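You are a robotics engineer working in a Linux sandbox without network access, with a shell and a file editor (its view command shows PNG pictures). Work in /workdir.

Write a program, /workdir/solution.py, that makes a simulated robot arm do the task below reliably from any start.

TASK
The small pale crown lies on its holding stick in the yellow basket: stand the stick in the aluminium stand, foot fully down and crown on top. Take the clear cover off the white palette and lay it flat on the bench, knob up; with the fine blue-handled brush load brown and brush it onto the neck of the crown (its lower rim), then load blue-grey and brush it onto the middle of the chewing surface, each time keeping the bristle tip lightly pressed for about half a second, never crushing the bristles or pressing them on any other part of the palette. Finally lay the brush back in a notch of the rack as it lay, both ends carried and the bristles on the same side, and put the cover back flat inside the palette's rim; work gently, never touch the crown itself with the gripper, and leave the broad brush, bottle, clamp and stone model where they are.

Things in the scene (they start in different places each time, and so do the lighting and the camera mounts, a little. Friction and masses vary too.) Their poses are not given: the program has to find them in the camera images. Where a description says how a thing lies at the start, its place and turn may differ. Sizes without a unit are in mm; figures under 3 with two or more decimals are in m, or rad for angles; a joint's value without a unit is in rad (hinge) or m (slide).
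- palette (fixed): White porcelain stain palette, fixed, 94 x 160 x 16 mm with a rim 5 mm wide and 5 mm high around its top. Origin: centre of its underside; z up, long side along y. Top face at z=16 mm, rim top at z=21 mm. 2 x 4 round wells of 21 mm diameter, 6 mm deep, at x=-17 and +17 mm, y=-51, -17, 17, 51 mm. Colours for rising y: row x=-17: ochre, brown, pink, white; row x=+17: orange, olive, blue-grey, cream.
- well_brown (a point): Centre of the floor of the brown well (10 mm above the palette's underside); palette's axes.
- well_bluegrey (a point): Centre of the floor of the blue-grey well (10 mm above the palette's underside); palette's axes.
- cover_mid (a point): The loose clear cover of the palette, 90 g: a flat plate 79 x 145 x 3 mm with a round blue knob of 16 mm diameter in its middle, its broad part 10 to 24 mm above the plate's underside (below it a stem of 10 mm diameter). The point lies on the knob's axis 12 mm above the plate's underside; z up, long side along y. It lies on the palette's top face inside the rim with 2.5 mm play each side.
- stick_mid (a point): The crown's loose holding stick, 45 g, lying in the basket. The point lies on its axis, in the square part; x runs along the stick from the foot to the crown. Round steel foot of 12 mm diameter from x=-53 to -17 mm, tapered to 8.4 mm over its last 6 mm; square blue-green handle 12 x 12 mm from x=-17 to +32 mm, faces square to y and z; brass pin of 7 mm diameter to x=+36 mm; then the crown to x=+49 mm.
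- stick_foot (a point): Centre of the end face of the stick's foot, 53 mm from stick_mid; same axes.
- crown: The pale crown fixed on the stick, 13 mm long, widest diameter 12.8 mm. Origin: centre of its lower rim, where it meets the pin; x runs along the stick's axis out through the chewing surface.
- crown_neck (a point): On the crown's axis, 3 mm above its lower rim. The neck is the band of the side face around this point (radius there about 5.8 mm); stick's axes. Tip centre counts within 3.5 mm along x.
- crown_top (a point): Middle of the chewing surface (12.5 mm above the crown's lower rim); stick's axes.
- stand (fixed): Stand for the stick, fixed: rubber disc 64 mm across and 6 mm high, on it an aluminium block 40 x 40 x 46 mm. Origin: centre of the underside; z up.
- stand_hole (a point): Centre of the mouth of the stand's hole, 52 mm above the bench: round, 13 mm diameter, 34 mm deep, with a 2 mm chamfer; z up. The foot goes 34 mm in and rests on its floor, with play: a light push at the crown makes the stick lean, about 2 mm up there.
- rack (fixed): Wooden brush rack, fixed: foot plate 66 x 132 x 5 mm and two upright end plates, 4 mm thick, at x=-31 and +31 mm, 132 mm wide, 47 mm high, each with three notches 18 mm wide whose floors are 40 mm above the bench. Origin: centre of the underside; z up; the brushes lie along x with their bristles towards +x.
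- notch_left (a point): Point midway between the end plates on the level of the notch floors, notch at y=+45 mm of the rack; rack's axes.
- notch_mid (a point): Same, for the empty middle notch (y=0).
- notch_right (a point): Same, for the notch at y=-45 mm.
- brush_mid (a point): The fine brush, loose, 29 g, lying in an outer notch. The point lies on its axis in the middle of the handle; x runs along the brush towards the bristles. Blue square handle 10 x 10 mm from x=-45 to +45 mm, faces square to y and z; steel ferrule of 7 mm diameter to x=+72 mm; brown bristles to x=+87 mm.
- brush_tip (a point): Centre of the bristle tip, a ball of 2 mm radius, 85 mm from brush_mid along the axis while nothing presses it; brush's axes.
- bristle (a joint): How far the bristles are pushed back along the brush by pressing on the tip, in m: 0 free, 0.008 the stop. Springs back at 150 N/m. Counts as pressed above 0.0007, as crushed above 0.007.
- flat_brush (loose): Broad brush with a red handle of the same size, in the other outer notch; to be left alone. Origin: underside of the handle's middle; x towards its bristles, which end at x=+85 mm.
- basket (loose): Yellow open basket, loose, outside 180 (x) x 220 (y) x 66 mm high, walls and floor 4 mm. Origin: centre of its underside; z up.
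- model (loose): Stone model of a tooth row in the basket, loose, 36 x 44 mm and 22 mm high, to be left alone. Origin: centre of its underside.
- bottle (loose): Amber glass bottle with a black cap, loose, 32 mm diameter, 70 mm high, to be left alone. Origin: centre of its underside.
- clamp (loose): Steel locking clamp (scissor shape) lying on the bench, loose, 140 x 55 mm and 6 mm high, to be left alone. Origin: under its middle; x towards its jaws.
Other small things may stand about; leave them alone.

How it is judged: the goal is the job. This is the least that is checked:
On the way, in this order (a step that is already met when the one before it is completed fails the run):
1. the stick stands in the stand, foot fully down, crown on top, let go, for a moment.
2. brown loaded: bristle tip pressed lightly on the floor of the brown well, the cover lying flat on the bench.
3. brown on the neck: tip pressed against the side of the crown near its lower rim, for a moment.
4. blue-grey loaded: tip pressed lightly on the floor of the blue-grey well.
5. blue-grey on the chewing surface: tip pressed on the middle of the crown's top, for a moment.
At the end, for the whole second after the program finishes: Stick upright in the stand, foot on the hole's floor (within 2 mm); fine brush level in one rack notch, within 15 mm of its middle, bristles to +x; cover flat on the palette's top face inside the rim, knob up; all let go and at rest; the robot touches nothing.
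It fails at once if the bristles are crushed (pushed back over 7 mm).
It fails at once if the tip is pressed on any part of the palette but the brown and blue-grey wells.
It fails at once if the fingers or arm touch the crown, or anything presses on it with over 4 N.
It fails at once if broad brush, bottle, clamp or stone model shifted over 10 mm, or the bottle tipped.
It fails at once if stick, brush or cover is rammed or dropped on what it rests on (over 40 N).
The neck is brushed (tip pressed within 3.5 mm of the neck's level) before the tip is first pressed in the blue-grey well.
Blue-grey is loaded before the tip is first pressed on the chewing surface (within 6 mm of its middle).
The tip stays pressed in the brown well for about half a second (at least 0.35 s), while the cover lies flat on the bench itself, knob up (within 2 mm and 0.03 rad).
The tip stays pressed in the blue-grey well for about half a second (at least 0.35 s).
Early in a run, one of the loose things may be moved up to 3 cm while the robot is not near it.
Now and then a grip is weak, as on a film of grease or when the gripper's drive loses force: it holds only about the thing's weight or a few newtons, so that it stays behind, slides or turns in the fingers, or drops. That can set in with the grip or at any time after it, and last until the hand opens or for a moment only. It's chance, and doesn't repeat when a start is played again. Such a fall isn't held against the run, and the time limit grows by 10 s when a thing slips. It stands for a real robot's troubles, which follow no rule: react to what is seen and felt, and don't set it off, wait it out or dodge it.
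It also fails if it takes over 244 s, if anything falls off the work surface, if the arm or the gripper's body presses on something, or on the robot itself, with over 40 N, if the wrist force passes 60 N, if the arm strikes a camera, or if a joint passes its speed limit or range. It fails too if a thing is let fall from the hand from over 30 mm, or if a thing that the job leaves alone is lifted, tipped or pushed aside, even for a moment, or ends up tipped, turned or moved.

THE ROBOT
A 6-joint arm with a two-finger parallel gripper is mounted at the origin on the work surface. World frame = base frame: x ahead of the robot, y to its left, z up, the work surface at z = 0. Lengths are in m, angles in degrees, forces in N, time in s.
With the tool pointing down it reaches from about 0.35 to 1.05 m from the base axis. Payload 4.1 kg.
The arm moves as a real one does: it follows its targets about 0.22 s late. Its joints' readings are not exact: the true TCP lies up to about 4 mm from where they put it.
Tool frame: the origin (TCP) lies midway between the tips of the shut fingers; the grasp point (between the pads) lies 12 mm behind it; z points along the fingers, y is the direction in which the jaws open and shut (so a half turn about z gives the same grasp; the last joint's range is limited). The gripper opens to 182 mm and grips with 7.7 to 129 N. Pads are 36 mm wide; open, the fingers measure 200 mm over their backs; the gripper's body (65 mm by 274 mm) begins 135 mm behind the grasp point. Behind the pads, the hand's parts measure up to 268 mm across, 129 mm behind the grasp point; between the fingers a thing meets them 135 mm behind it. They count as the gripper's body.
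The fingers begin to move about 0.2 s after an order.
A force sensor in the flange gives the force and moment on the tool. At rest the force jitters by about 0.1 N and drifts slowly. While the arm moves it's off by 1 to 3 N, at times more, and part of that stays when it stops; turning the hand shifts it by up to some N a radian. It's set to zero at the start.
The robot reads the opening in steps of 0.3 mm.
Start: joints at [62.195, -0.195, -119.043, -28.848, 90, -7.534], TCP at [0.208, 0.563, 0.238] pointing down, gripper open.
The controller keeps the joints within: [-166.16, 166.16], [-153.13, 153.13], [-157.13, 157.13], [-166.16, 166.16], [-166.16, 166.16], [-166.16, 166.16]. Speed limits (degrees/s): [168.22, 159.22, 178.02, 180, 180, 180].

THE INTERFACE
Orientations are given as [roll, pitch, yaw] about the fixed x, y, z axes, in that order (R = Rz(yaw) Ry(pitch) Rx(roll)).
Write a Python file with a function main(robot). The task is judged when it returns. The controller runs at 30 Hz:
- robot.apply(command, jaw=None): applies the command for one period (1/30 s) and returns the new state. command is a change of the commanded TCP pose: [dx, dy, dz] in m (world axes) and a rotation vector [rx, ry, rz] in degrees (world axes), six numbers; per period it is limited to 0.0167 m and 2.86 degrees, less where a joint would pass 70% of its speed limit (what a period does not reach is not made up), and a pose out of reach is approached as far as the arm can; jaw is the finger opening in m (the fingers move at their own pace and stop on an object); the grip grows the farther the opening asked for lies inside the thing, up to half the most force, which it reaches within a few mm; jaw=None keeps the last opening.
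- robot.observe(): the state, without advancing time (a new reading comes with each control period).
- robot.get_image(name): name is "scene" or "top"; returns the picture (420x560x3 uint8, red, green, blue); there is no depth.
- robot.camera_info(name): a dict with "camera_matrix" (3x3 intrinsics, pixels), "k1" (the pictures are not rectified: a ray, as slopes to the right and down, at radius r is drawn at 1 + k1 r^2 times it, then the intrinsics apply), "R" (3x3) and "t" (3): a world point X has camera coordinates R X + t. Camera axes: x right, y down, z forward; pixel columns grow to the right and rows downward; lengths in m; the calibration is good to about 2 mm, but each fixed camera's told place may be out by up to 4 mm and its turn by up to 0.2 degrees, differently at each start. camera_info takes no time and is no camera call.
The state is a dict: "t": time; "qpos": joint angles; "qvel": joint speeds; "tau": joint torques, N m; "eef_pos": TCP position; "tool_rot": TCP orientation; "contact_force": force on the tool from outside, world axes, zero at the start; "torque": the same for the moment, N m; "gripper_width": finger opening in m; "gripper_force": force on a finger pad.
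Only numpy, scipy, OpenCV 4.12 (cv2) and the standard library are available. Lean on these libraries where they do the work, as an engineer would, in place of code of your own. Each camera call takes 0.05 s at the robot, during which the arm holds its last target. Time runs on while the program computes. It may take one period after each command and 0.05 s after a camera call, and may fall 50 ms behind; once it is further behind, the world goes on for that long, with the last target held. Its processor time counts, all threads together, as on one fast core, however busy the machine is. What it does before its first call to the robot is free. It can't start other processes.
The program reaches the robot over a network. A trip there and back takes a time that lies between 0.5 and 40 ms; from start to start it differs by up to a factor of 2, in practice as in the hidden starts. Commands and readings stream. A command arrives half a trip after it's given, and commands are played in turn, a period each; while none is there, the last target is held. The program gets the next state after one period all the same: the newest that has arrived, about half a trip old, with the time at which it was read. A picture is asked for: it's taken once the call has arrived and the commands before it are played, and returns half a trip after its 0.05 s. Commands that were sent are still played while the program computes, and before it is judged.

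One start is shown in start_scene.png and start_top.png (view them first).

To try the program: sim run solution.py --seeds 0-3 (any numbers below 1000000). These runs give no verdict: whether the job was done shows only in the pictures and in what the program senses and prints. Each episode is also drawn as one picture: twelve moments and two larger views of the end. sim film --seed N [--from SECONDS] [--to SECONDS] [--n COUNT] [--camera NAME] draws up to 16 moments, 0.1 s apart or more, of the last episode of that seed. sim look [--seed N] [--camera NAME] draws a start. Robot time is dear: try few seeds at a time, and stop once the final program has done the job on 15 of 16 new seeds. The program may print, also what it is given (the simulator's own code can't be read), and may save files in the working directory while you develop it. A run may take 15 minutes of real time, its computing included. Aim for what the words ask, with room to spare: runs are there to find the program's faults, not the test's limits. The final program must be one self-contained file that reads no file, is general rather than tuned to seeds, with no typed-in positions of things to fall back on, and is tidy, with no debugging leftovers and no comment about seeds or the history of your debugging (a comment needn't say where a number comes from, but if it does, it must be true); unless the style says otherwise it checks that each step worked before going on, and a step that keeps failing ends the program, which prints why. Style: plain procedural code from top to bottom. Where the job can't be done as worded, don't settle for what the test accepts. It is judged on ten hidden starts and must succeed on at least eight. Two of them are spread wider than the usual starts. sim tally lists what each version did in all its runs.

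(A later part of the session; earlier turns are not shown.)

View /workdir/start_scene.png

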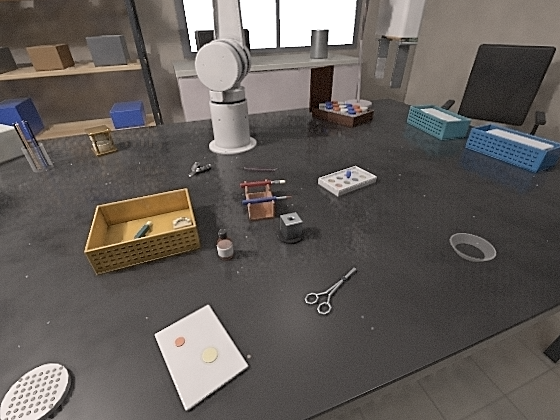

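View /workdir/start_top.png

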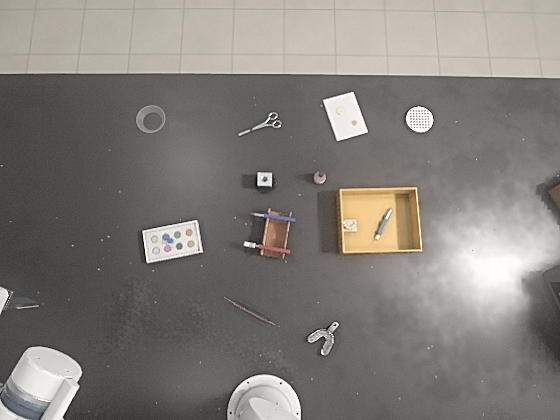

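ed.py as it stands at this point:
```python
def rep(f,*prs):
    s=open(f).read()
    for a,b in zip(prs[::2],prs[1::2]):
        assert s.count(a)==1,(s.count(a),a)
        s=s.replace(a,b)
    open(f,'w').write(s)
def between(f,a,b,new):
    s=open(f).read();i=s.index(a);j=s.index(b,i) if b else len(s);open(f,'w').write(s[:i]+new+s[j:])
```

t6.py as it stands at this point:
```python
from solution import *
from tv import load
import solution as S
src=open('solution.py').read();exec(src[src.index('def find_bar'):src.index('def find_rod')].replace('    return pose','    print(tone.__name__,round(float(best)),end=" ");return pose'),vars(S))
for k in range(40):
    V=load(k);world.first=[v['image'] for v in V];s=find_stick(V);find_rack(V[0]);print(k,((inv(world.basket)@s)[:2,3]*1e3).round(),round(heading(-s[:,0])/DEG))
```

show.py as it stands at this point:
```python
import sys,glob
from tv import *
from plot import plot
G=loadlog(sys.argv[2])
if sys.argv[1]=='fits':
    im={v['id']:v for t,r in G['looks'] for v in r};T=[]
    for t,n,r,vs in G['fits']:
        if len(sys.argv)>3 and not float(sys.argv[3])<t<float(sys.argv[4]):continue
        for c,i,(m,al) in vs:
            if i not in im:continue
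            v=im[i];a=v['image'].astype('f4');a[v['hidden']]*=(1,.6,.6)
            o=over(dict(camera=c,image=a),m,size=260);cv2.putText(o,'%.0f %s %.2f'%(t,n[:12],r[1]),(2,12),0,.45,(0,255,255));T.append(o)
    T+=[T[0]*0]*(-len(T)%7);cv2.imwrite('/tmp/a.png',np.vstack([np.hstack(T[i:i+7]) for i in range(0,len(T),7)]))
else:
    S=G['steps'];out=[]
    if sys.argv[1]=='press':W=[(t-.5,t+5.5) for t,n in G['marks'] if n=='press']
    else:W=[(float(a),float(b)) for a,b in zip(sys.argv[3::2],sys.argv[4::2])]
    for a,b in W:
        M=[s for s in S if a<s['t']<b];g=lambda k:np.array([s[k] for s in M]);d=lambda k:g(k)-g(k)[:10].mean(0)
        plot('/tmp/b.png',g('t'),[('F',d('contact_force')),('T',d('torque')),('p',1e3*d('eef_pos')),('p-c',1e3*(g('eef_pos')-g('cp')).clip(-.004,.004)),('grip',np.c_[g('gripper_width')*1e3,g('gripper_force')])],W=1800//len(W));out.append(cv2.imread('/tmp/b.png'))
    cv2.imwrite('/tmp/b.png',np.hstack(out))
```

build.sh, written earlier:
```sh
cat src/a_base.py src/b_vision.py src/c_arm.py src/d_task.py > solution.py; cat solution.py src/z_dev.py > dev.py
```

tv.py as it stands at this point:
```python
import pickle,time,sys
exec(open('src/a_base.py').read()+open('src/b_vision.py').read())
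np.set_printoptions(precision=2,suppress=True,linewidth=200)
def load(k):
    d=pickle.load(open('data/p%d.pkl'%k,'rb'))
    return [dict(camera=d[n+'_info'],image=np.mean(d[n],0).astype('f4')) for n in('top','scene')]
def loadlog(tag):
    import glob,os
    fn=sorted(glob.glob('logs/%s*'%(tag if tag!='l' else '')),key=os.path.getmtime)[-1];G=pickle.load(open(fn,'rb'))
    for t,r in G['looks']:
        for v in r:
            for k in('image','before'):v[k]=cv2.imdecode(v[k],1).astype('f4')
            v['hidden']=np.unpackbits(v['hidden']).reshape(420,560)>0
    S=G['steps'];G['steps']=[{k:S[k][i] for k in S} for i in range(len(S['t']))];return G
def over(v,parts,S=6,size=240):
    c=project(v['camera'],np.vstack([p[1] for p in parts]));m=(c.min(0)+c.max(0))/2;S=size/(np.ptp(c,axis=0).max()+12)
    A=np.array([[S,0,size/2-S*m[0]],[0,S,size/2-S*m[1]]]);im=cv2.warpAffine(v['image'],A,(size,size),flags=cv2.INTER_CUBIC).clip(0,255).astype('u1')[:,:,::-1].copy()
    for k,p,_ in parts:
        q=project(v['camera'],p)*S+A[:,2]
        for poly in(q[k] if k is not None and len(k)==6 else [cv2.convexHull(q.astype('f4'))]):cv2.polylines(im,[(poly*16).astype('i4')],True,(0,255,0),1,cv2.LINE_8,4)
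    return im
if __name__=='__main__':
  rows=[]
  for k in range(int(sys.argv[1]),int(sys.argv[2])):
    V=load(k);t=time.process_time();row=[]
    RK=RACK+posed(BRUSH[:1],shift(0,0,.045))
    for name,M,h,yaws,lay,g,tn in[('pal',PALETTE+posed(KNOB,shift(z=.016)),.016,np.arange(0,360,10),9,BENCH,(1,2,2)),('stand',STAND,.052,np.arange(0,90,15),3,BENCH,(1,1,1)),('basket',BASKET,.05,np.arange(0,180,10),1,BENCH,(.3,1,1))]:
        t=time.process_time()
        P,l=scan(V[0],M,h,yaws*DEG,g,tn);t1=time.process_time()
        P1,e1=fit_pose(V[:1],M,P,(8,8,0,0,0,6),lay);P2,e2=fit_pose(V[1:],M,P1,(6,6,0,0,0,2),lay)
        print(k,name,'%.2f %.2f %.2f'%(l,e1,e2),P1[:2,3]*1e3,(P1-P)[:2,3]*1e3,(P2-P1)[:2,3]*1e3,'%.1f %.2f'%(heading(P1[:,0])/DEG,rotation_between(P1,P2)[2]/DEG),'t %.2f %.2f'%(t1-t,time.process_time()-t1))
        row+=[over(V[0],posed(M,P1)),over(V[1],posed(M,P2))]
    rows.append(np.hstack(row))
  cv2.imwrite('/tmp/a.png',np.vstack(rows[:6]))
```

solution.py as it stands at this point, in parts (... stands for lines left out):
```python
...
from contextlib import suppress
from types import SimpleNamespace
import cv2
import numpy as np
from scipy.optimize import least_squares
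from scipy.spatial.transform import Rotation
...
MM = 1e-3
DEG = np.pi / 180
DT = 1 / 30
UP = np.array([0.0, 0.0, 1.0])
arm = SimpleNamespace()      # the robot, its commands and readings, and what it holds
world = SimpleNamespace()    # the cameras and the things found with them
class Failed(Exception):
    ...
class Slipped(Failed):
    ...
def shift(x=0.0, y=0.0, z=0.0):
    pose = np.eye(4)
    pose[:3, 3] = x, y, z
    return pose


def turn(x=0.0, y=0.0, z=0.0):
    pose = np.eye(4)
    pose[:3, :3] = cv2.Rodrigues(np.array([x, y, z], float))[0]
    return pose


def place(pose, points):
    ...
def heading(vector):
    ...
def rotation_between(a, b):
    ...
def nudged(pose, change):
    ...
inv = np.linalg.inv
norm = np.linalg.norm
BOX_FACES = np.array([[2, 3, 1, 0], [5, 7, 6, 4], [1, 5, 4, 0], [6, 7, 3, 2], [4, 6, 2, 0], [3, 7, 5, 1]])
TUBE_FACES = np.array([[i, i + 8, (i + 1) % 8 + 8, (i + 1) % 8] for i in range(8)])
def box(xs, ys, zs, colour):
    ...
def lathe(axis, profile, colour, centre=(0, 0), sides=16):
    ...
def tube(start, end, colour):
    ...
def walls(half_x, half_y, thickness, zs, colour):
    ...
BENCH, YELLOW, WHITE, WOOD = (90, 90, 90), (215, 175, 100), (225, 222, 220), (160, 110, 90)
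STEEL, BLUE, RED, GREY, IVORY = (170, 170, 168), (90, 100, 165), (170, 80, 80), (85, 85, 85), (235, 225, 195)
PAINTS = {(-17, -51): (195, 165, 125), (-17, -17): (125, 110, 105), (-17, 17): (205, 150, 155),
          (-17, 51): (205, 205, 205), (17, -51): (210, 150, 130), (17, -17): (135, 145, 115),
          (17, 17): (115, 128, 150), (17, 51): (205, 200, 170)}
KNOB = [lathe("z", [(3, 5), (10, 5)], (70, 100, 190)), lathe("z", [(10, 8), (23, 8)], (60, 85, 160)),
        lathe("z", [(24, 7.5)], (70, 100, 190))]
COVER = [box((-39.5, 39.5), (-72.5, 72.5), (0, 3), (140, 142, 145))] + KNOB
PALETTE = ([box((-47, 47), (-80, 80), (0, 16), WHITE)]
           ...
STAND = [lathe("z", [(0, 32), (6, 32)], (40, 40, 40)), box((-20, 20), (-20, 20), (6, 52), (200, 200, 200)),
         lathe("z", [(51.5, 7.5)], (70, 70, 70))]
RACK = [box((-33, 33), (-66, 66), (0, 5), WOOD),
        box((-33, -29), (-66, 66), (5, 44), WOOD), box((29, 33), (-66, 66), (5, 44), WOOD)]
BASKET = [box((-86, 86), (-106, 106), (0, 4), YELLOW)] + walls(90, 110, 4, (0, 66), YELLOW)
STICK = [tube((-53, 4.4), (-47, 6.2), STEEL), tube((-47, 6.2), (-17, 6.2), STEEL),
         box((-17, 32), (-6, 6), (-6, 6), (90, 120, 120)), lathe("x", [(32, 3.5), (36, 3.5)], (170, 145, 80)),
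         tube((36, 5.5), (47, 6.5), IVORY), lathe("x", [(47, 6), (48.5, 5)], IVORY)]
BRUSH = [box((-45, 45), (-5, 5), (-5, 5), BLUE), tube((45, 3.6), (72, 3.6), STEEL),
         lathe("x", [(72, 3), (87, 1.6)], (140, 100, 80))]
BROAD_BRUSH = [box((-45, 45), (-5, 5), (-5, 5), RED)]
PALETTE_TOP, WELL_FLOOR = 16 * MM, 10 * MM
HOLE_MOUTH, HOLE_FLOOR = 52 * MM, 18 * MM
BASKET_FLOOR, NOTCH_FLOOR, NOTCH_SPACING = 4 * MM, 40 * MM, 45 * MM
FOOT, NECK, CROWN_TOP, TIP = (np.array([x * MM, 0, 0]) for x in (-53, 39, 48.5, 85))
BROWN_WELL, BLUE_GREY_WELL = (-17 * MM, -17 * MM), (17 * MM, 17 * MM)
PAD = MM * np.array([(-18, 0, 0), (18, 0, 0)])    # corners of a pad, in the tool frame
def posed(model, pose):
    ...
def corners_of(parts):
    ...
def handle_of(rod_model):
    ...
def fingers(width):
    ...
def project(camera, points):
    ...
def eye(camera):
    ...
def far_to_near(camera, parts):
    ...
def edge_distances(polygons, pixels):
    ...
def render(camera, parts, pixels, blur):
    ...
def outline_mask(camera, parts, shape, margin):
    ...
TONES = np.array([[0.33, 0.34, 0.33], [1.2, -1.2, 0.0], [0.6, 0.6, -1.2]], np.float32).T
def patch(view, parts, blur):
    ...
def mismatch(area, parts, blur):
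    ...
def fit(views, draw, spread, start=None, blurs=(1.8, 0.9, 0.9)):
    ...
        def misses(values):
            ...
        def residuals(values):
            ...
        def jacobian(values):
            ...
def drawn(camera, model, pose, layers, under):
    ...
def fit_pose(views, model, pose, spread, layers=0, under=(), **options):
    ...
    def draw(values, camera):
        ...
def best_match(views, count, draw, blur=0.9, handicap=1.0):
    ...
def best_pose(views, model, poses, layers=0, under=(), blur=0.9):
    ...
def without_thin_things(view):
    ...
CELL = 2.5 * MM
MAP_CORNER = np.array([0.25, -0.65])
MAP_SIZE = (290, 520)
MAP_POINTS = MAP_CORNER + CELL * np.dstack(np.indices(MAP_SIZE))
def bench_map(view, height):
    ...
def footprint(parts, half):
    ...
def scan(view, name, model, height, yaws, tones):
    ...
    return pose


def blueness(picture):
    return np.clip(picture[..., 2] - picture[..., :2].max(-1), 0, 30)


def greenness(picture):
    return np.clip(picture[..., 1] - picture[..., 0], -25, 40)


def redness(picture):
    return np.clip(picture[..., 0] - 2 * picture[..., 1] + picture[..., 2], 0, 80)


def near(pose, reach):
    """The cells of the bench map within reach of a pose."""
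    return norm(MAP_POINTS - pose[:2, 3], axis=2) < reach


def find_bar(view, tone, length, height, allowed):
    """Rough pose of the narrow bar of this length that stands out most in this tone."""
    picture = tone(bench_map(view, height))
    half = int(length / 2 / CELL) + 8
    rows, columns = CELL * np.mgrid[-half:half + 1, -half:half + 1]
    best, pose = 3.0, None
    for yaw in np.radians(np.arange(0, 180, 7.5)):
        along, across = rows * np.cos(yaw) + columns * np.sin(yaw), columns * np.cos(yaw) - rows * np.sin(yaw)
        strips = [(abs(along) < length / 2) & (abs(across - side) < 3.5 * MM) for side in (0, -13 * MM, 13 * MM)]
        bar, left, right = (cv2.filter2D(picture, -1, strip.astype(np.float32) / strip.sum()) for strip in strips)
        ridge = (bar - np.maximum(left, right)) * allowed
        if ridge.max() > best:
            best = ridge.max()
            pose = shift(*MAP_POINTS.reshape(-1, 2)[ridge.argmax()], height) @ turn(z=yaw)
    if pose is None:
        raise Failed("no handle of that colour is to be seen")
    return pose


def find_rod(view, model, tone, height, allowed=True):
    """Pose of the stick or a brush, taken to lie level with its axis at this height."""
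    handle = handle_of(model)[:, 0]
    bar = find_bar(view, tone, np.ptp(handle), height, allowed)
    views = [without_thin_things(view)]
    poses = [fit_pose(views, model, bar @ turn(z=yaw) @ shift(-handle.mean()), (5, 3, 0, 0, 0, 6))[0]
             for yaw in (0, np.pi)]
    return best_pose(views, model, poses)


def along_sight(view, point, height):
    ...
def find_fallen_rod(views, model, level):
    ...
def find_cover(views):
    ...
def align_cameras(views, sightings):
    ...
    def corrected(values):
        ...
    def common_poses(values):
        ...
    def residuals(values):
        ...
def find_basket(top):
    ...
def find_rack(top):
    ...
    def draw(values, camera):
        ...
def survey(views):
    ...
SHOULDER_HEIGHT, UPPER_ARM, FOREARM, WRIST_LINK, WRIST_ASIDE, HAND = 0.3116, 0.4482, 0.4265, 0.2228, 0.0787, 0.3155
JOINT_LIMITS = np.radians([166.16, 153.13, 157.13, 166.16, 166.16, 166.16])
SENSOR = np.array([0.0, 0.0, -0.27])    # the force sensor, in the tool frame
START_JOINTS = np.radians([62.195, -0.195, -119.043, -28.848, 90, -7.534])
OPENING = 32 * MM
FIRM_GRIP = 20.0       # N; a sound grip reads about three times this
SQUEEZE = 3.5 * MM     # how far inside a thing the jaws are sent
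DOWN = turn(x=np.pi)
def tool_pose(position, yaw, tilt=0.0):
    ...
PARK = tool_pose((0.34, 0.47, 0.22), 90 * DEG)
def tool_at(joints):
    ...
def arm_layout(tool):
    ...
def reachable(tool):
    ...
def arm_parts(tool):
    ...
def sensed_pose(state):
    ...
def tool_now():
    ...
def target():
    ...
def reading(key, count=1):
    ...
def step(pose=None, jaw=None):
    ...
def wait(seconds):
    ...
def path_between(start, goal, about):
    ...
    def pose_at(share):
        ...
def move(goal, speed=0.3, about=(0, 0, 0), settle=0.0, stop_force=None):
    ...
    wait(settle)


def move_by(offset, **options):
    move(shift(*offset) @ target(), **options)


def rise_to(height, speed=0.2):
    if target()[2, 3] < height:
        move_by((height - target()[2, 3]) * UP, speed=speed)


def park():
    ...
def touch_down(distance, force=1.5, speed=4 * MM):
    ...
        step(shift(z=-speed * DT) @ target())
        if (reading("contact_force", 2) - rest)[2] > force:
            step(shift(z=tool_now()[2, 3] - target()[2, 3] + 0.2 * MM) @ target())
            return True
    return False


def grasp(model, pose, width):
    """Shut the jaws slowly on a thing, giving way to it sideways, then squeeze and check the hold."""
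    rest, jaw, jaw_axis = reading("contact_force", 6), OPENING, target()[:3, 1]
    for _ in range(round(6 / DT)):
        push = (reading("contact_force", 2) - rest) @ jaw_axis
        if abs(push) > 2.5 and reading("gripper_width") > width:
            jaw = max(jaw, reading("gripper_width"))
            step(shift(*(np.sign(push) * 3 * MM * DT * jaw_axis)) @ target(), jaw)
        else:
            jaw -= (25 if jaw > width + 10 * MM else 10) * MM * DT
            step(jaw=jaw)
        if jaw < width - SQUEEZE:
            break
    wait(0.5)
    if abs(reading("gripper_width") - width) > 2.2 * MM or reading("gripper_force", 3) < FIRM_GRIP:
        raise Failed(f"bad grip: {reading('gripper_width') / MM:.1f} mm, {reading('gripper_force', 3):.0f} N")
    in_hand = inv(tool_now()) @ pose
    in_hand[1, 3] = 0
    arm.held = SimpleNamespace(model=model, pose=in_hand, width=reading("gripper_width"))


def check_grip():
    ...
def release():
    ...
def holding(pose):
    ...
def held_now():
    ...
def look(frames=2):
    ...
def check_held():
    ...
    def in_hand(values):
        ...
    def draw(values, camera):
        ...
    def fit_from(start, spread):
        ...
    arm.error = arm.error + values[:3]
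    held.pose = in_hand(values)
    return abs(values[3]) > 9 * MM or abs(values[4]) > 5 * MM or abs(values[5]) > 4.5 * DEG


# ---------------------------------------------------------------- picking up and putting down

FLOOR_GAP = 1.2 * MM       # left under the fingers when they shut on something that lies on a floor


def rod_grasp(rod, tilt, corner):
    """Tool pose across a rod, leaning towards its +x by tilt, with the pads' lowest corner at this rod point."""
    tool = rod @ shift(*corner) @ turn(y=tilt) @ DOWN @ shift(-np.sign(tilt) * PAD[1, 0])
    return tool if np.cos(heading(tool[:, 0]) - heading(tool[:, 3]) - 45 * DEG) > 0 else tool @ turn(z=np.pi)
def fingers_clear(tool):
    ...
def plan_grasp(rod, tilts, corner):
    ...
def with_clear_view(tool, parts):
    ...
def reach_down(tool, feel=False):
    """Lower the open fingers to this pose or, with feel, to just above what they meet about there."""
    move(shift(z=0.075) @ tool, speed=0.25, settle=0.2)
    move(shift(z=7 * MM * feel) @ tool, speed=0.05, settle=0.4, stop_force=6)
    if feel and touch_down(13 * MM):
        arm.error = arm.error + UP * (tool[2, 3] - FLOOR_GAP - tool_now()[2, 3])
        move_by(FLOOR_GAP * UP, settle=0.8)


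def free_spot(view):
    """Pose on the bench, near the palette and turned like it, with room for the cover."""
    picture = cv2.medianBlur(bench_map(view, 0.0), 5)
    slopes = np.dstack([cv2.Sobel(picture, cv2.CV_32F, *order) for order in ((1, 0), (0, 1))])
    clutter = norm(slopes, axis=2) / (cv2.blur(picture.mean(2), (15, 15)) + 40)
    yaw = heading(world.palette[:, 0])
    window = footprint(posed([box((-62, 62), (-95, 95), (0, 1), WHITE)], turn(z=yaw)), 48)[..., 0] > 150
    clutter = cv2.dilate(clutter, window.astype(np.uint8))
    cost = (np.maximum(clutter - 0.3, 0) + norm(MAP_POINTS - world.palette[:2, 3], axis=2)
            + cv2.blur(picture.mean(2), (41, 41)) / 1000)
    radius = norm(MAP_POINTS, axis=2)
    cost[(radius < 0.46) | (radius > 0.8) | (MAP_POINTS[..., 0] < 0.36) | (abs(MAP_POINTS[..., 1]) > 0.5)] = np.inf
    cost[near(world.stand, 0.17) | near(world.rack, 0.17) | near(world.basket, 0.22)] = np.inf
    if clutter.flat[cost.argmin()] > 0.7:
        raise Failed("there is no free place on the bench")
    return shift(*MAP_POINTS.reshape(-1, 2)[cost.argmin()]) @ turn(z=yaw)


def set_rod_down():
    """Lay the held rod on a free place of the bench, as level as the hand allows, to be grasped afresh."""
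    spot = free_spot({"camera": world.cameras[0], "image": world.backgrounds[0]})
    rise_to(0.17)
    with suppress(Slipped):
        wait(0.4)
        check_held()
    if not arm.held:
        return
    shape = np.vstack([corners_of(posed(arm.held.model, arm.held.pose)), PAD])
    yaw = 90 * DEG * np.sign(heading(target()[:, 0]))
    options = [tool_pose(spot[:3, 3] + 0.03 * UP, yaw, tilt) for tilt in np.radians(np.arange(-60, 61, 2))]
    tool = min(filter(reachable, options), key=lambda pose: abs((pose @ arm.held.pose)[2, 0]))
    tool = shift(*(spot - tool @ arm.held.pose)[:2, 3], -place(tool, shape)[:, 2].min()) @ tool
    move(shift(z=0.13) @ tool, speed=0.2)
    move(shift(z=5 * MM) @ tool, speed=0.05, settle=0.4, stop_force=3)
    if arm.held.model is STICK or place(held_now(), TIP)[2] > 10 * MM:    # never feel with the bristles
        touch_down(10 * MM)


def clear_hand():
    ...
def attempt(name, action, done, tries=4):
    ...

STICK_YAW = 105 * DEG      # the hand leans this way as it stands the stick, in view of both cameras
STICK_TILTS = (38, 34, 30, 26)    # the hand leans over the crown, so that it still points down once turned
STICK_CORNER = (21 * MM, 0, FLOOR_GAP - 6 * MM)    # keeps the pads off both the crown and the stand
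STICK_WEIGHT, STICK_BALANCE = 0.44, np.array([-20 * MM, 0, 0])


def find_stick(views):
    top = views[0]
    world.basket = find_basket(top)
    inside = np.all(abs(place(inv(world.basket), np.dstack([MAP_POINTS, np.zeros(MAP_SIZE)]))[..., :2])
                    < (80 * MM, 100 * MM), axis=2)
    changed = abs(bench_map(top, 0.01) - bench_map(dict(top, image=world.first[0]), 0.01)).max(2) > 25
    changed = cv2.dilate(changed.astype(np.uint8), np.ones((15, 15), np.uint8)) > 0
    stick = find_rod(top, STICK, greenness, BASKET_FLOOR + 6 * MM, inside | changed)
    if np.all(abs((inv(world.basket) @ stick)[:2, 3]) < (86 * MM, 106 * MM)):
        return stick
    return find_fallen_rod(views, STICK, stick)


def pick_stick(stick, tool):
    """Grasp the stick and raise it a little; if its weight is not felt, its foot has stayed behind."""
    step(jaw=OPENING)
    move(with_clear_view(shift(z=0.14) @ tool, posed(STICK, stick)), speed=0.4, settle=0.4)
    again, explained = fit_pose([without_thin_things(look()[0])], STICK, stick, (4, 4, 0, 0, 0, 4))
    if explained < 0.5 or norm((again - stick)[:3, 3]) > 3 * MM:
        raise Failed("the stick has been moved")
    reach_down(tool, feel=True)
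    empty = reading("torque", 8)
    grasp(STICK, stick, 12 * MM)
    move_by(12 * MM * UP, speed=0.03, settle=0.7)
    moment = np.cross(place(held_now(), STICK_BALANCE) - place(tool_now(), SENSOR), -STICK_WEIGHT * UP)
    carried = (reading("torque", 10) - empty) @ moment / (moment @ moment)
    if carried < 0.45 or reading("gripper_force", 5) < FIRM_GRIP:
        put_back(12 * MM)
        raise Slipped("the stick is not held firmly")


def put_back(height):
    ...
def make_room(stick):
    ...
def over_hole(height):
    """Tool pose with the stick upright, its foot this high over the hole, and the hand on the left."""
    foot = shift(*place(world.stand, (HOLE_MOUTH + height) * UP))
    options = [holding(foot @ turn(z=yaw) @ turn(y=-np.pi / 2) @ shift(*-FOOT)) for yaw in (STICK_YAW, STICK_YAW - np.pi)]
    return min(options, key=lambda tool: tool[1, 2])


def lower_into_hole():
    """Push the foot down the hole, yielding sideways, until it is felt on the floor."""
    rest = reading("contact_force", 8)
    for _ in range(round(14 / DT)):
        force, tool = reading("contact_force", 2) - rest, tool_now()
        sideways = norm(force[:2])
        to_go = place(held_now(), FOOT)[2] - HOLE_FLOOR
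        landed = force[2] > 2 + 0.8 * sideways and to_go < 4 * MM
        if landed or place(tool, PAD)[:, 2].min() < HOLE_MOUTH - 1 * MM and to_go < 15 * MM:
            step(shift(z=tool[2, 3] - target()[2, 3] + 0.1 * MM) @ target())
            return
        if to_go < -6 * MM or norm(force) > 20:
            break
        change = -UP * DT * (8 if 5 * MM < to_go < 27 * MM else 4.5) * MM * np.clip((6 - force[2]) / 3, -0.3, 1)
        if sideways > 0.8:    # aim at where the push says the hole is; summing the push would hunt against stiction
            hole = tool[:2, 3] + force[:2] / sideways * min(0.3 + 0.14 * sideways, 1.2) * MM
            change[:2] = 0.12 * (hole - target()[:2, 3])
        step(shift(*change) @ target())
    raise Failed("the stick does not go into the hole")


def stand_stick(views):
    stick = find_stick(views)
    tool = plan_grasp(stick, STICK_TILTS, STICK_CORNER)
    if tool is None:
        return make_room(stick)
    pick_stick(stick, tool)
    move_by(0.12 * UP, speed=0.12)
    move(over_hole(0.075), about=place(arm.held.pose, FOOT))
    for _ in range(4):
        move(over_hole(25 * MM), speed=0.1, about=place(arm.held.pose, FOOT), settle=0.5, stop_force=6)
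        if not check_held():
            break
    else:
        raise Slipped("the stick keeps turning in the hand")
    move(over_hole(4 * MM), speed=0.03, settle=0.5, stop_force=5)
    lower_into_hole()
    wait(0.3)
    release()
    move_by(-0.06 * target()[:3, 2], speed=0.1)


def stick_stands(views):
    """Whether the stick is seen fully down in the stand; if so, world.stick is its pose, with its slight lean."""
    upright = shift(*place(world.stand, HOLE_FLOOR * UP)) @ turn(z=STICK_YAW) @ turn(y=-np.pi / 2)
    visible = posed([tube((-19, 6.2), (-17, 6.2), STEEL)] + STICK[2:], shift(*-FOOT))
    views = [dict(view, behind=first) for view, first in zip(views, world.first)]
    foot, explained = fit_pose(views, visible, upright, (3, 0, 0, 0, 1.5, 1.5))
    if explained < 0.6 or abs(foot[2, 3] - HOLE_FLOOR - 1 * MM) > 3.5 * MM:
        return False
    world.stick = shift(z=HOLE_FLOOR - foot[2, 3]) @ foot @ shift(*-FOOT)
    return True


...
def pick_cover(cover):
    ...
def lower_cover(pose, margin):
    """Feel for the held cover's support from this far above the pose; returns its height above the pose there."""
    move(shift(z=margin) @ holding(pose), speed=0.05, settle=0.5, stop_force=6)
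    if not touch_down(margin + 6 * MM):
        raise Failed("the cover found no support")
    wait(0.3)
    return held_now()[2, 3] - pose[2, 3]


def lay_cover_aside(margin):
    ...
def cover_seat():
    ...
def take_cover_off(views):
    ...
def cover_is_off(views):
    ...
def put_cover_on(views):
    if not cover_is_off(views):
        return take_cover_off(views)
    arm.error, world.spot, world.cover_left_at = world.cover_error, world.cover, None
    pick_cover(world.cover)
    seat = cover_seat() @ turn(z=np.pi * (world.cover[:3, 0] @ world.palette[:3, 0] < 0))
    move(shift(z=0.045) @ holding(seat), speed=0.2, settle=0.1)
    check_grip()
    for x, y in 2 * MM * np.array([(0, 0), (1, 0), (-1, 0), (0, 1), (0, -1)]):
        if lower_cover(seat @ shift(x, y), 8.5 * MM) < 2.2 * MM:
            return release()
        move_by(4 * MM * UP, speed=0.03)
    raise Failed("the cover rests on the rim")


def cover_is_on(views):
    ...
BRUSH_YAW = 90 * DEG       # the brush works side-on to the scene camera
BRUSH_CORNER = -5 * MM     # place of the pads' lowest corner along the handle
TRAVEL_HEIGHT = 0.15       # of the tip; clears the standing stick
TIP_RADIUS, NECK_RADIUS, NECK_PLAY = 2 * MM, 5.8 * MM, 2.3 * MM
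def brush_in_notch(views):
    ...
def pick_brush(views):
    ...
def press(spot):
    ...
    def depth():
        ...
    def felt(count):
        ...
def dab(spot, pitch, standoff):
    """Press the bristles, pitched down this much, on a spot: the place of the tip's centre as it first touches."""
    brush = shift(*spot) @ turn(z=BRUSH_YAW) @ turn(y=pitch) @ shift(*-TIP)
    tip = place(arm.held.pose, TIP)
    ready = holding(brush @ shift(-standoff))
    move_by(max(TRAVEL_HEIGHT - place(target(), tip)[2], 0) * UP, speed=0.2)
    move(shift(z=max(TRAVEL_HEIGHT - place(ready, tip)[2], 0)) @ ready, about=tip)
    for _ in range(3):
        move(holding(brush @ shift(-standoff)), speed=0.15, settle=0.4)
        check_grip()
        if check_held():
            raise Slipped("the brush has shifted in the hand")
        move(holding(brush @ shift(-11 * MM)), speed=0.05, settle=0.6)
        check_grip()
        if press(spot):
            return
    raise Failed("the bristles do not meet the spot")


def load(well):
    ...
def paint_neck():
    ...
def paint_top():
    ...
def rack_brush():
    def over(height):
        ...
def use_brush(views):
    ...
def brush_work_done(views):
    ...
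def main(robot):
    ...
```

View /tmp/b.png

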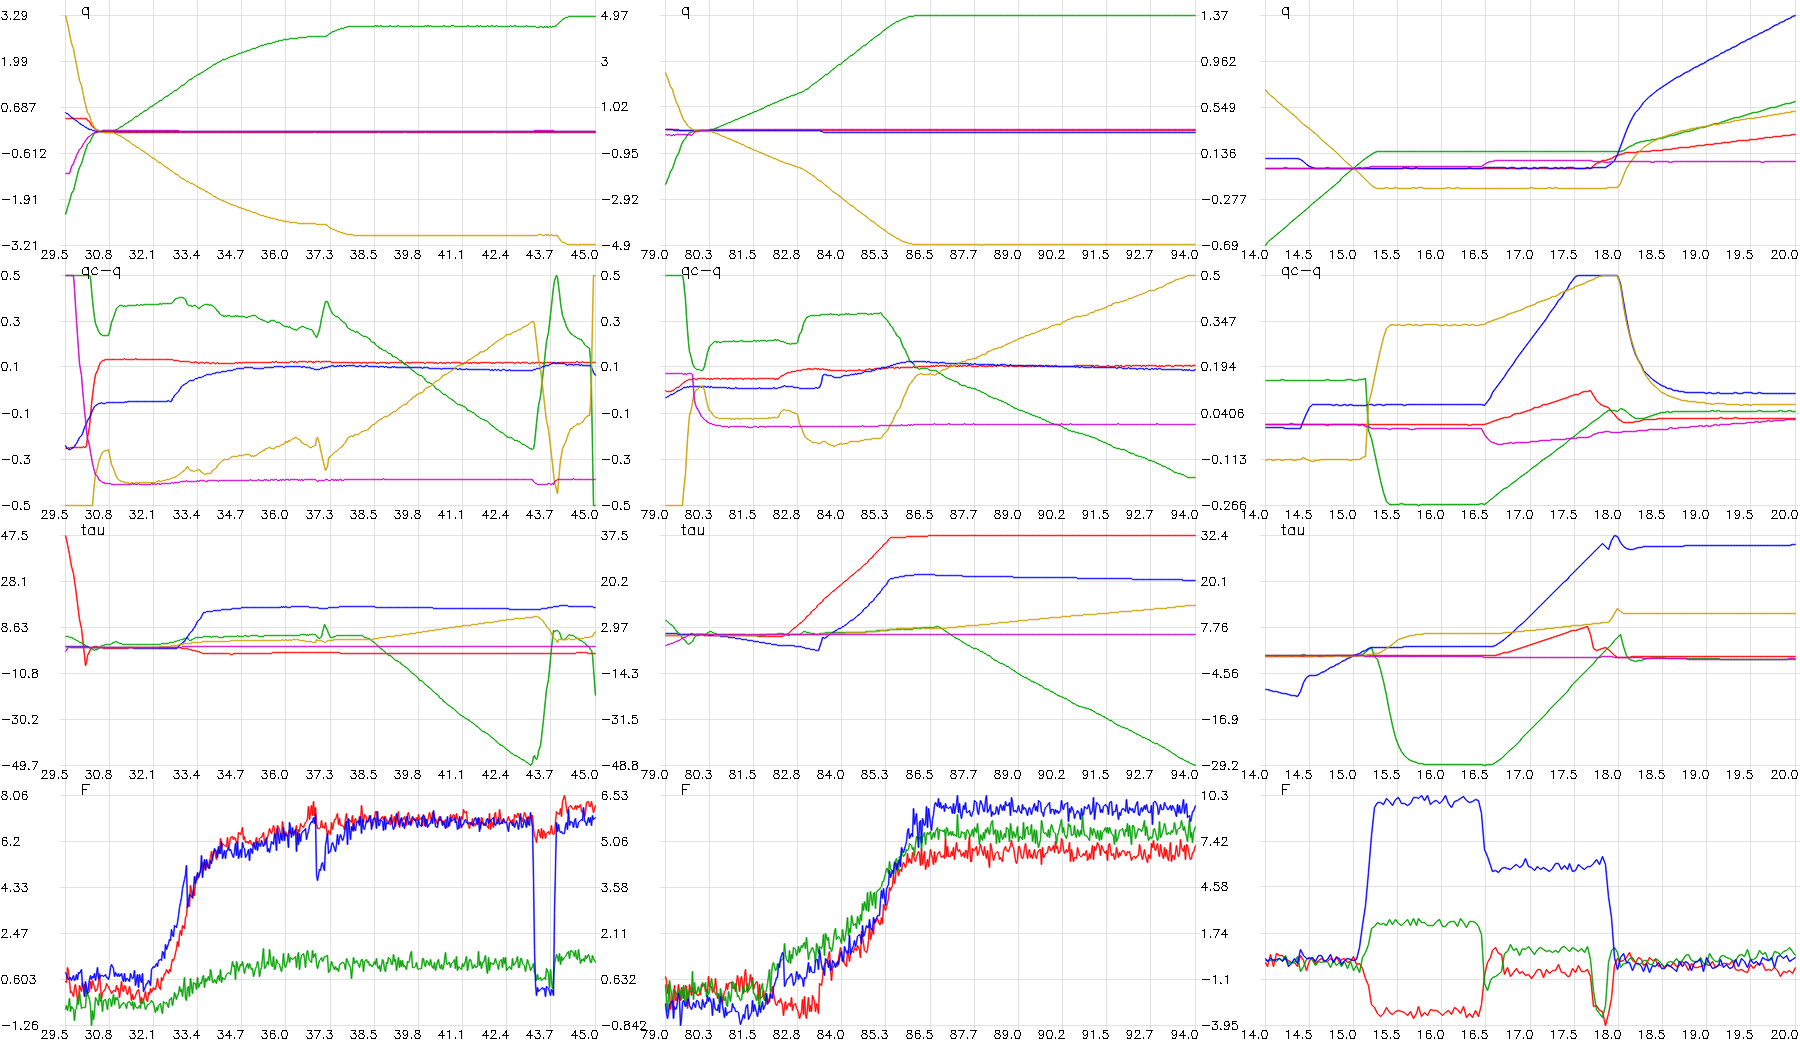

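```bash
cd /workdir; python3 - <<'E'
from ed import *
f='src/c_arm.py'
rep(f,'def rise_to(','''def arrive(seconds=1.5):
    """Give sticking joints time to close the last fraction of a millimetre."""
    for _ in range(round(seconds / DT)):
        if norm((tool_now() - target())[:3, 3]) < 0.5 * MM:
            return
        step()
    wait(0.2)


def rise_to(''')
between(f,'def grasp(','    if abs(reading("gripper_width") - width)','''def shut_on(width):
    """Shut the jaws slowly. If one finger jams the thing first, return how far the hand is off centre."""
    rest, jaw, jaw_axis = reading("contact_force", 6), OPENING, target()[:3, 1]
    while jaw > width - SQUEEZE:
        jaw -= (25 if jaw > width + 10 * MM else 8) * MM * DT
        step(jaw=jaw)
        push, gap = (reading("contact_force", 2) - rest) @ jaw_axis, reading("gripper_width") - width
        if abs(push) > 3 and gap > 1 * MM:
            return np.sign(push) * (gap / 2 + 1 * MM) * jaw_axis
    return None


def grasp(model, pose, width):
    """Centre the hand on a thing, squeeze, and check the hold."""
    for _ in range(3):
        off_centre = shut_on(width)
        if off_centre is None:
            break
        step(jaw=OPENING)
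        wait(0.4)
        move_by(off_centre, settle=0.4)
        arrive(3)
    wait(0.5)
''')
f='src/d_task.py'
rep(f,'''    if feel and touch_down(13 * MM):
        arm.error = arm.error + UP * (tool[2, 3] - FLOOR_GAP - tool_now()[2, 3])
        move_by(FLOOR_GAP * UP, settle=0.8)
''','''    if feel and touch_down(13 * MM):
        arm.error = arm.error + UP * (tool[2, 3] - FLOOR_GAP - tool_now()[2, 3])
        move(shift(z=9 * MM) @ tool, settle=0.4)    # the joints would not follow a shorter move back
        move(tool, speed=0.02, settle=0.5)
    arrive()
''','FLOOR_GAP = 1.2','FLOOR_GAP = 1.3','(radius < 0.46)','(radius < 0.52)',
'''    yaw = 90 * DEG * np.sign(heading(target()[:, 0]))
    options = [tool_pose(spot[:3, 3] + 0.03 * UP, yaw, tilt) for tilt in np.radians(np.arange(-60, 61, 2))]
''','''    yaw = heading(spot[:, 3]) + 75 * DEG * np.sign(heading(target()[:, 0]))
    options = [tool_pose(spot[:3, 3] + 0.03 * UP, yaw, tilt) for tilt in np.radians(np.arange(-64, 65))]
''','move_by(4 * MM * UP, speed=0.03)','move_by(10 * MM * UP, speed=0.03, settle=0.3)',
'''    move(shift(z=margin) @ holding(pose), speed=0.05, settle=0.5, stop_force=6)
''','''    move(shift(z=margin) @ holding(pose), speed=0.05, settle=0.5, stop_force=6)
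    arrive()
''','''settle=0.6)
        check_grip()
''','''settle=0.7)
        arrive()
        check_grip()
''')
between(f,'def find_stick','def pick_stick','''def find_stick(views):
    """The stick's pose in the basket or, after a fall, wherever the picture has changed."""
    top = views[0]
    world.basket = find_basket(top)
    on_floor = place(inv(world.basket), np.dstack([MAP_POINTS, np.zeros(MAP_SIZE)]))[..., :2]
    with suppress(Failed):
        return find_rod(top, STICK, coolness, BASKET_FLOOR + 6 * MM, np.all(abs(on_floor) < (0.08, 0.1), axis=2))
    changed = abs(bench_map(top, 0.01) - bench_map(dict(top, image=world.first[0]), 0.01)).max(2) > 25
    changed = cv2.dilate(changed.astype(np.uint8), np.ones((9, 9), np.uint8)) > 0
    return find_fallen_rod(views, STICK, find_rod(top, STICK, greenness, 6 * MM, changed))


''')
between(f,'def lower_into_hole','def stick_stands','''def lower_into_hole():
    """Push the foot down the hole, yielding sideways; tells whether it got to the floor."""
    rest, patience = reading("contact_force", 8), 7.0
    for _ in range(round(17 / DT)):
        force, tool = reading("contact_force", 2) - rest, tool_now()
        sideways = norm(force[:2])
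        to_go = place(held_now(), FOOT)[2] - HOLE_FLOOR
        landed = force[2] > min(2 + 1.1 * sideways, 11) and to_go < 3.5 * MM
        fingers_on_stand = place(tool, PAD)[:, 2].min() < HOLE_MOUTH + 2 * MM and force[2] > 2 + 1.1 * sideways
        if landed or fingers_on_stand and to_go < 15 * MM:
            step(shift(z=tool[2, 3] - target()[2, 3] + 0.1 * MM) @ target())
            return True
        if to_go < -6 * MM or norm(force) > 25:
            break
        change = -UP * DT * (8 if 5 * MM < to_go < 25 * MM else 4.5) * MM * np.clip((14 - force[2]) / 5, 0, 1)
        if sideways > 1.8 and patience > 0:    # the joints only break free while the force is still small
            change[2], patience = 0, patience - DT
        if sideways > 0.8:    # aim at where the push says the hole is; summing the push would overshoot
            hole = tool[:2, 3] + force[:2] / sideways * min(0.6 + 0.14 * sideways, 1.6) * MM
            change[:2] = 0.12 * (hole - target()[:2, 3])
        step(shift(*change) @ target())
    return False


def stand_stick(views):
    stick = find_stick(views)
    tool = plan_grasp(stick, STICK_TILTS, STICK_CORNER)
    if tool is None:
        return make_room(stick)
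    pick_stick(stick, tool)
    move_by(0.12 * UP, speed=0.12)
    move(over_hole(0.075), about=place(arm.held.pose, FOOT))
    for _ in range(4):
        move(over_hole(22 * MM), speed=0.1, about=place(arm.held.pose, FOOT), settle=0.5, stop_force=6)
        if check_held():
            continue
        move(over_hole(4 * MM), speed=0.03, settle=0.5, stop_force=5)
        arrive()
        if lower_into_hole():
            wait(0.3)
            release()
            return move_by(-0.06 * target()[:3, 2], speed=0.1)
        move_by(0.045 * UP, speed=0.03, settle=0.4)
    raise Failed("the stick does not go into the hole")


''')
rep('src/b_vision.py','''def greenness(picture):
    return np.clip(picture[..., 1] - picture[..., 0], -25, 40)
''','''def coolness(picture):
    """Sets the blue-green handle off against the yellow basket."""
    return np.clip(picture[..., 1] - picture[..., 0], -25, 40)


def greenness(picture):
    return np.clip(picture[..., 1] - picture[..., 0], 0, 40) - np.clip(picture[..., 2] - picture[..., 1] - 12, 0, 40)
''','best, pose = 3.0, None','best, pose = 7.0, None')
E
sh build.sh; cat > t6.py <<'E'
from solution import *
from tv import loadlog
import solution as S
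src=open('solution.py').read();exec(src[src.index('def find_bar'):src.index('def find_rod')].replace('7.0','0').replace('    return pose','    print(tone.__name__,round(float(best)),pose[:2,3].round(3),end=" ")\n    if best<7:raise Failed\n    return pose'),vars(S))
for tag in('002','003','004','006','007'):
    G=loadlog(tag);vars(world).update(G['world']);world.first=[cv2.imdecode(a,1).astype('f4') for a in G['first']]
    for t,V in G['looks']:
        if V[0]['hidden'][150:280,150:440].any() or t<20 or (tag!='004' and t>50):continue
        try:s=find_stick(V);print(tag,round(t),s[:3,3].round(3))
        except Failed:print(tag,'none')
E
python3 t6.py;  python3 show.py press 007; sim run dev.py --seeds 4,6 || sim run dev.py --seeds 4
```

View /tmp/b.png

```text
coolness 5 [ 0.51 -0.21] greenness 2 [ 0.72 -0.09] 002 none
coolness 5 [ 0.6  -0.18] greenness 2 [0.72 0.01] 003 none
coolness 7 [ 0.57 -0.19] greenness 17 [0.41 0.24] 004 59 [0.4  0.25 0.01]
coolness 7 [ 0.57 -0.19] 004 107 [ 0.57 -0.18  0.01]
coolness 7 [ 0.57 -0.19] greenness 14 [0.65 0.25] 004 111 [0.65 0.25 0.01]
coolness 7 [ 0.57 -0.19] 004 114 [ 0.57 -0.18  0.01]
coolness 7 [ 0.51 -0.26] greenness 2 [0.55 0.24] 006 none
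coolness 4 [ 0.45 -0.24] greenness 1 [ 0.71 -0.06] 007 none
seed 4: ran (146.21 s, 9.86 s of it while the program computed)
  peaks (forces smoothed over 0.04 s; joint_speed as a share of its limit): {'wrist_N': 12.65, 'joint_speed': 0.4}
  printed:
    0.0 stand_stick
       15.2 touch True 4.44264064042149
       19.8 grasp w 11.2 F 64.4 err [ 0.   0.  -0.4]
       carried 1.02 tilt 38
       26.3 held False [(array([  1. ,   0.6,   0.5,  -2.2,   0.1, -18.1,  -0.1]), 0.95)] err [1.  0.6 0.1]
    28.3 lower_into_hole
       36.1 foot [ 1.8 -0.9 18.3] pad 66.6
       standing True [1.  2.8 1.3] expl 0.94
    41.4 take_cover_off
       cover on True [ 0.8 -0.2  1.4] expl 0.90
       49.6 grasp w 14.7 F 64.5 err [1.  0.6 0.1]
       56.3 touch True [637.7 227.5   0.2]
       cover off True [638.8 227.5   0. ] yaw -0.7 expl 0.95 err [ 2.   0.5 -0.1]
    60.9 pick_brush
       brush [-1.2  0.8  0. ] True [ 0.6 -0.8  0.9 11.2  0.2] expl 0.71
       70.8 grasp w 9.6 F 64.5 err [ 2.   0.5 -0.1]
       72.6 held False [(array([-1.4, -3.3,  1.4,  4.3,  0.3, -7.5,  2.1]), 0.83)] err [ 0.6 -2.8  1.3]
    72.6 load
       77.1 held False [(array([-0.2,  3. , -0.7,  1.2,  0.4, 15.9,  1.7]), 0.91)] err [0.4 0.3 0.6]
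       press True depth 4.7 F 0.37 t>.12N 1.13 off [ 0.2  0.4 -4.6]
    83.0 paint_neck
       87.3 held False [(array([-1. , -2.9, -1.4, -0.9,  0.1, -9.9, -1. ]), 0.94)] err [-0.5 -2.6 -0.8]
       press True depth 4.6 F 0.35 t>.12N 0.93 off [-0.3  4.5 -0.5]
       standing True [ 0.8 36.8 -0.5] expl 0.88
    93.3 load
       98.1 held False [(array([ 1.3,  2.5,  1.2, -0.2,  0.2, 25.4,  0.9]), 0.89)] err [ 0.8 -0.1  0.5]
       press True depth 2.6 F 0.37 t>.12N 0.70 off [-0.1 -0.2 -2.6]
    103.4 paint_top
       106.8 held False [(array([  0.1,   0.3,   0.2,  -0.1,  -1.2, -23.2,  -1. ]), 0.91)] err [0.9 0.1 0.7]
       press True depth 3.6 F 0.71 t>.12N 0.77 off [-0.1  0.7 -3.6]
    112.0 rack_brush
       115.3 held False [(array([ -0.3,  -4.2,   0.4,   1. ,   0.4, -22.9,   1. ]), 0.87)] err [ 0.5 -4.1  1.2]
       119.5 touch True [575.3 -15.   47. ]
       brush [4.  0.3 0. ] True [-0.2 -0.7  0.9 12.6 -0.4] expl 0.76
    124.1 put_cover_on
       cover off True [638.8 227.5   0. ] yaw -0.7 expl 0.95 err [ 2.   0.5 -0.1]
       133.4 grasp w 14.7 F 64.5 err [ 2.   0.5 -0.1]
       140.0 touch True [507.5 260.1  15.7]
       cover on True [ 0.7 -0.1  1.3] expl 0.90
       standing True [ 0.9 36.4  1.7] expl 0.95
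    Done.
    end 144.2
    logs/008_6617.pkl
seed 6: ran (175.65 s, 11.36 s of it while the program computed)
  peaks (forces smoothed over 0.04 s; joint_speed as a share of its limit): {'wrist_N': 27.69, 'joint_speed': 0.4}
  printed:
    0.0 stand_stick
       14.9 touch True 6.366195326702512
       19.4 grasp w 11.2 F 64.2 err [ 0.   0.  -2.4]
       carried 1.37 tilt 38
       29.6 held True [(array([   2.8,    0.3,    3.2,    1.7,   -0.1, -136.9,    0.6]), 0.94), (array([ 0.2, -0.3,  0.6,  1.1,  0.3, 32.5,  1.1]), 0.95)] err [2.8 0.3 0.8]
       31.3 held False [(array([-0.4, -0.5,  0.4,  0.3, -0.3, -5.4,  0.1]), 0.96)] err [ 2.4 -0.2  1.2]
    33.4 lower_into_hole
       39.7 foot [-0.6 -0.2 19.5] pad 65.8
       standing True [0.9 3.9 6. ] expl 0.96
    44.9 take_cover_off
       cover on True [ 2.8 -0.2  1.2] expl 0.88
       53.1 grasp w 14.7 F 64.5 err [ 2.4 -0.2  1.2]
       59.8 touch True [647.7 257.5   0.2]
       cover off True [648.1 258.2   0. ] yaw -0.3 expl 0.92 err [2.7 0.5 1. ]
    64.4 pick_brush
       brush [-2.8 -1.1  0. ] True [-0.   0.2  0.4  8.7  0.4] expl 0.86
       73.8 grasp w 9.6 F 64.5 err [2.7 0.5 1. ]
       75.7 held True [(array([ -1. ,  -4.2,   1.1,   2.8,   0.3, -81.1,   1.5]), 0.89)] err [ 1.6 -3.8  2.1]
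    75.7   !! pick_brush the brush shifted as it was lifted
    painting: the brush shifted as it was lifted
    75.7 set_rod_down
       77.2 held False [(array([ 0.7, -0.5,  0.5,  1. , -0. , 10. ,  1. ]), 0.93)] err [ 2.3 -4.2  2.6]
       85.1 touch True [392.4 342.5  16. ]
    89.0 pick_brush
       brush [391.6 345.5   5. ] False [-0.2 -0.1 -0.3 -9.5  5. ] expl 0.89
       96.5 touch True 3.300994916287764
       101.0 grasp w 8.9 F 64.5 err [ 2.3 -4.2 -0.7]
       102.9 held False [(array([-0.6,  2.1,  1.8, -3.3,  0.4,  7.5,  0.7]), 0.93)] err [ 1.7 -2.1  1.1]
    102.9 load
       107.4 held False [(array([ 0.4,  3.7,  0.2,  1. , -1.4, -0.7, -0.2]), 0.91)] err [2.1 1.6 1.3]
       press True depth 4.1 F 0.55 t>.12N 0.90 off [-0.2  0.1 -4.1]
    112.9 paint_neck
       117.2 held False [(array([-0.7, -4.3, -0.5, -0.7,  1.6, -1.4,  0.9]), 0.94)] err [ 1.5 -2.7  0.8]
       press True depth 3.0 F 0.34 t>.12N 1.27 off [-1.1  3.  -0.6]
       standing True [ 1.3 35.2 -6. ] expl 0.96
    123.3 load
       128.0 held False [(array([ 0.7,  2.4,  0.5, -0.3, -0.8,  0.7,  0.4]), 0.88)] err [ 2.2 -0.3  1.3]
       press True depth 1.3 F 0.47 t>.12N 0.67 off [-0.5  0.6 -1.3]
    133.0 paint_top
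       136.2 held False [(array([-0.3,  1.1, -0.6,  0.1, -0.8,  1.4, -0.1]), 0.95)] err [2.  0.8 0.7]
       press True depth 3.0 F 0.46 t>.12N 0.67 off [-0.   0.2 -3. ]
    141.5 rack_brush
       144.8 held False [(array([ 0.6, -5.1,  0.4, -0.1,  1.5, -0.7,  1.1]), 0.88)] err [ 2.6 -4.4  1.1]
       149.3 touch True [423.4  38.5  45.9]
       brush [-3.  -0.3  0. ] True [0.2 0.3 0.7 4.2 0.4] expl 0.85
    153.7 put_cover_on
       cover off True [648.1 258.3   0. ] yaw -0.3 expl 0.92 err [2.7 0.5 1. ]
       162.9 grasp w 14.7 F 64.5 err [2.7 0.5 1. ]
       169.4 touch True [515.1 262.9  15.8]
       cover on True [ 1.4 -0.9  0.7] expl 0.87
       standing True [ 0.7 38.3  0.5] expl 0.96
    Done.
    end 173.6
    logs/009_6395.pkl
seed 4 drawn, picture: /workdir/pics/film_53_4.png
seed 6 drawn, picture: /workdir/pics/film_53_6.png
2 run
```

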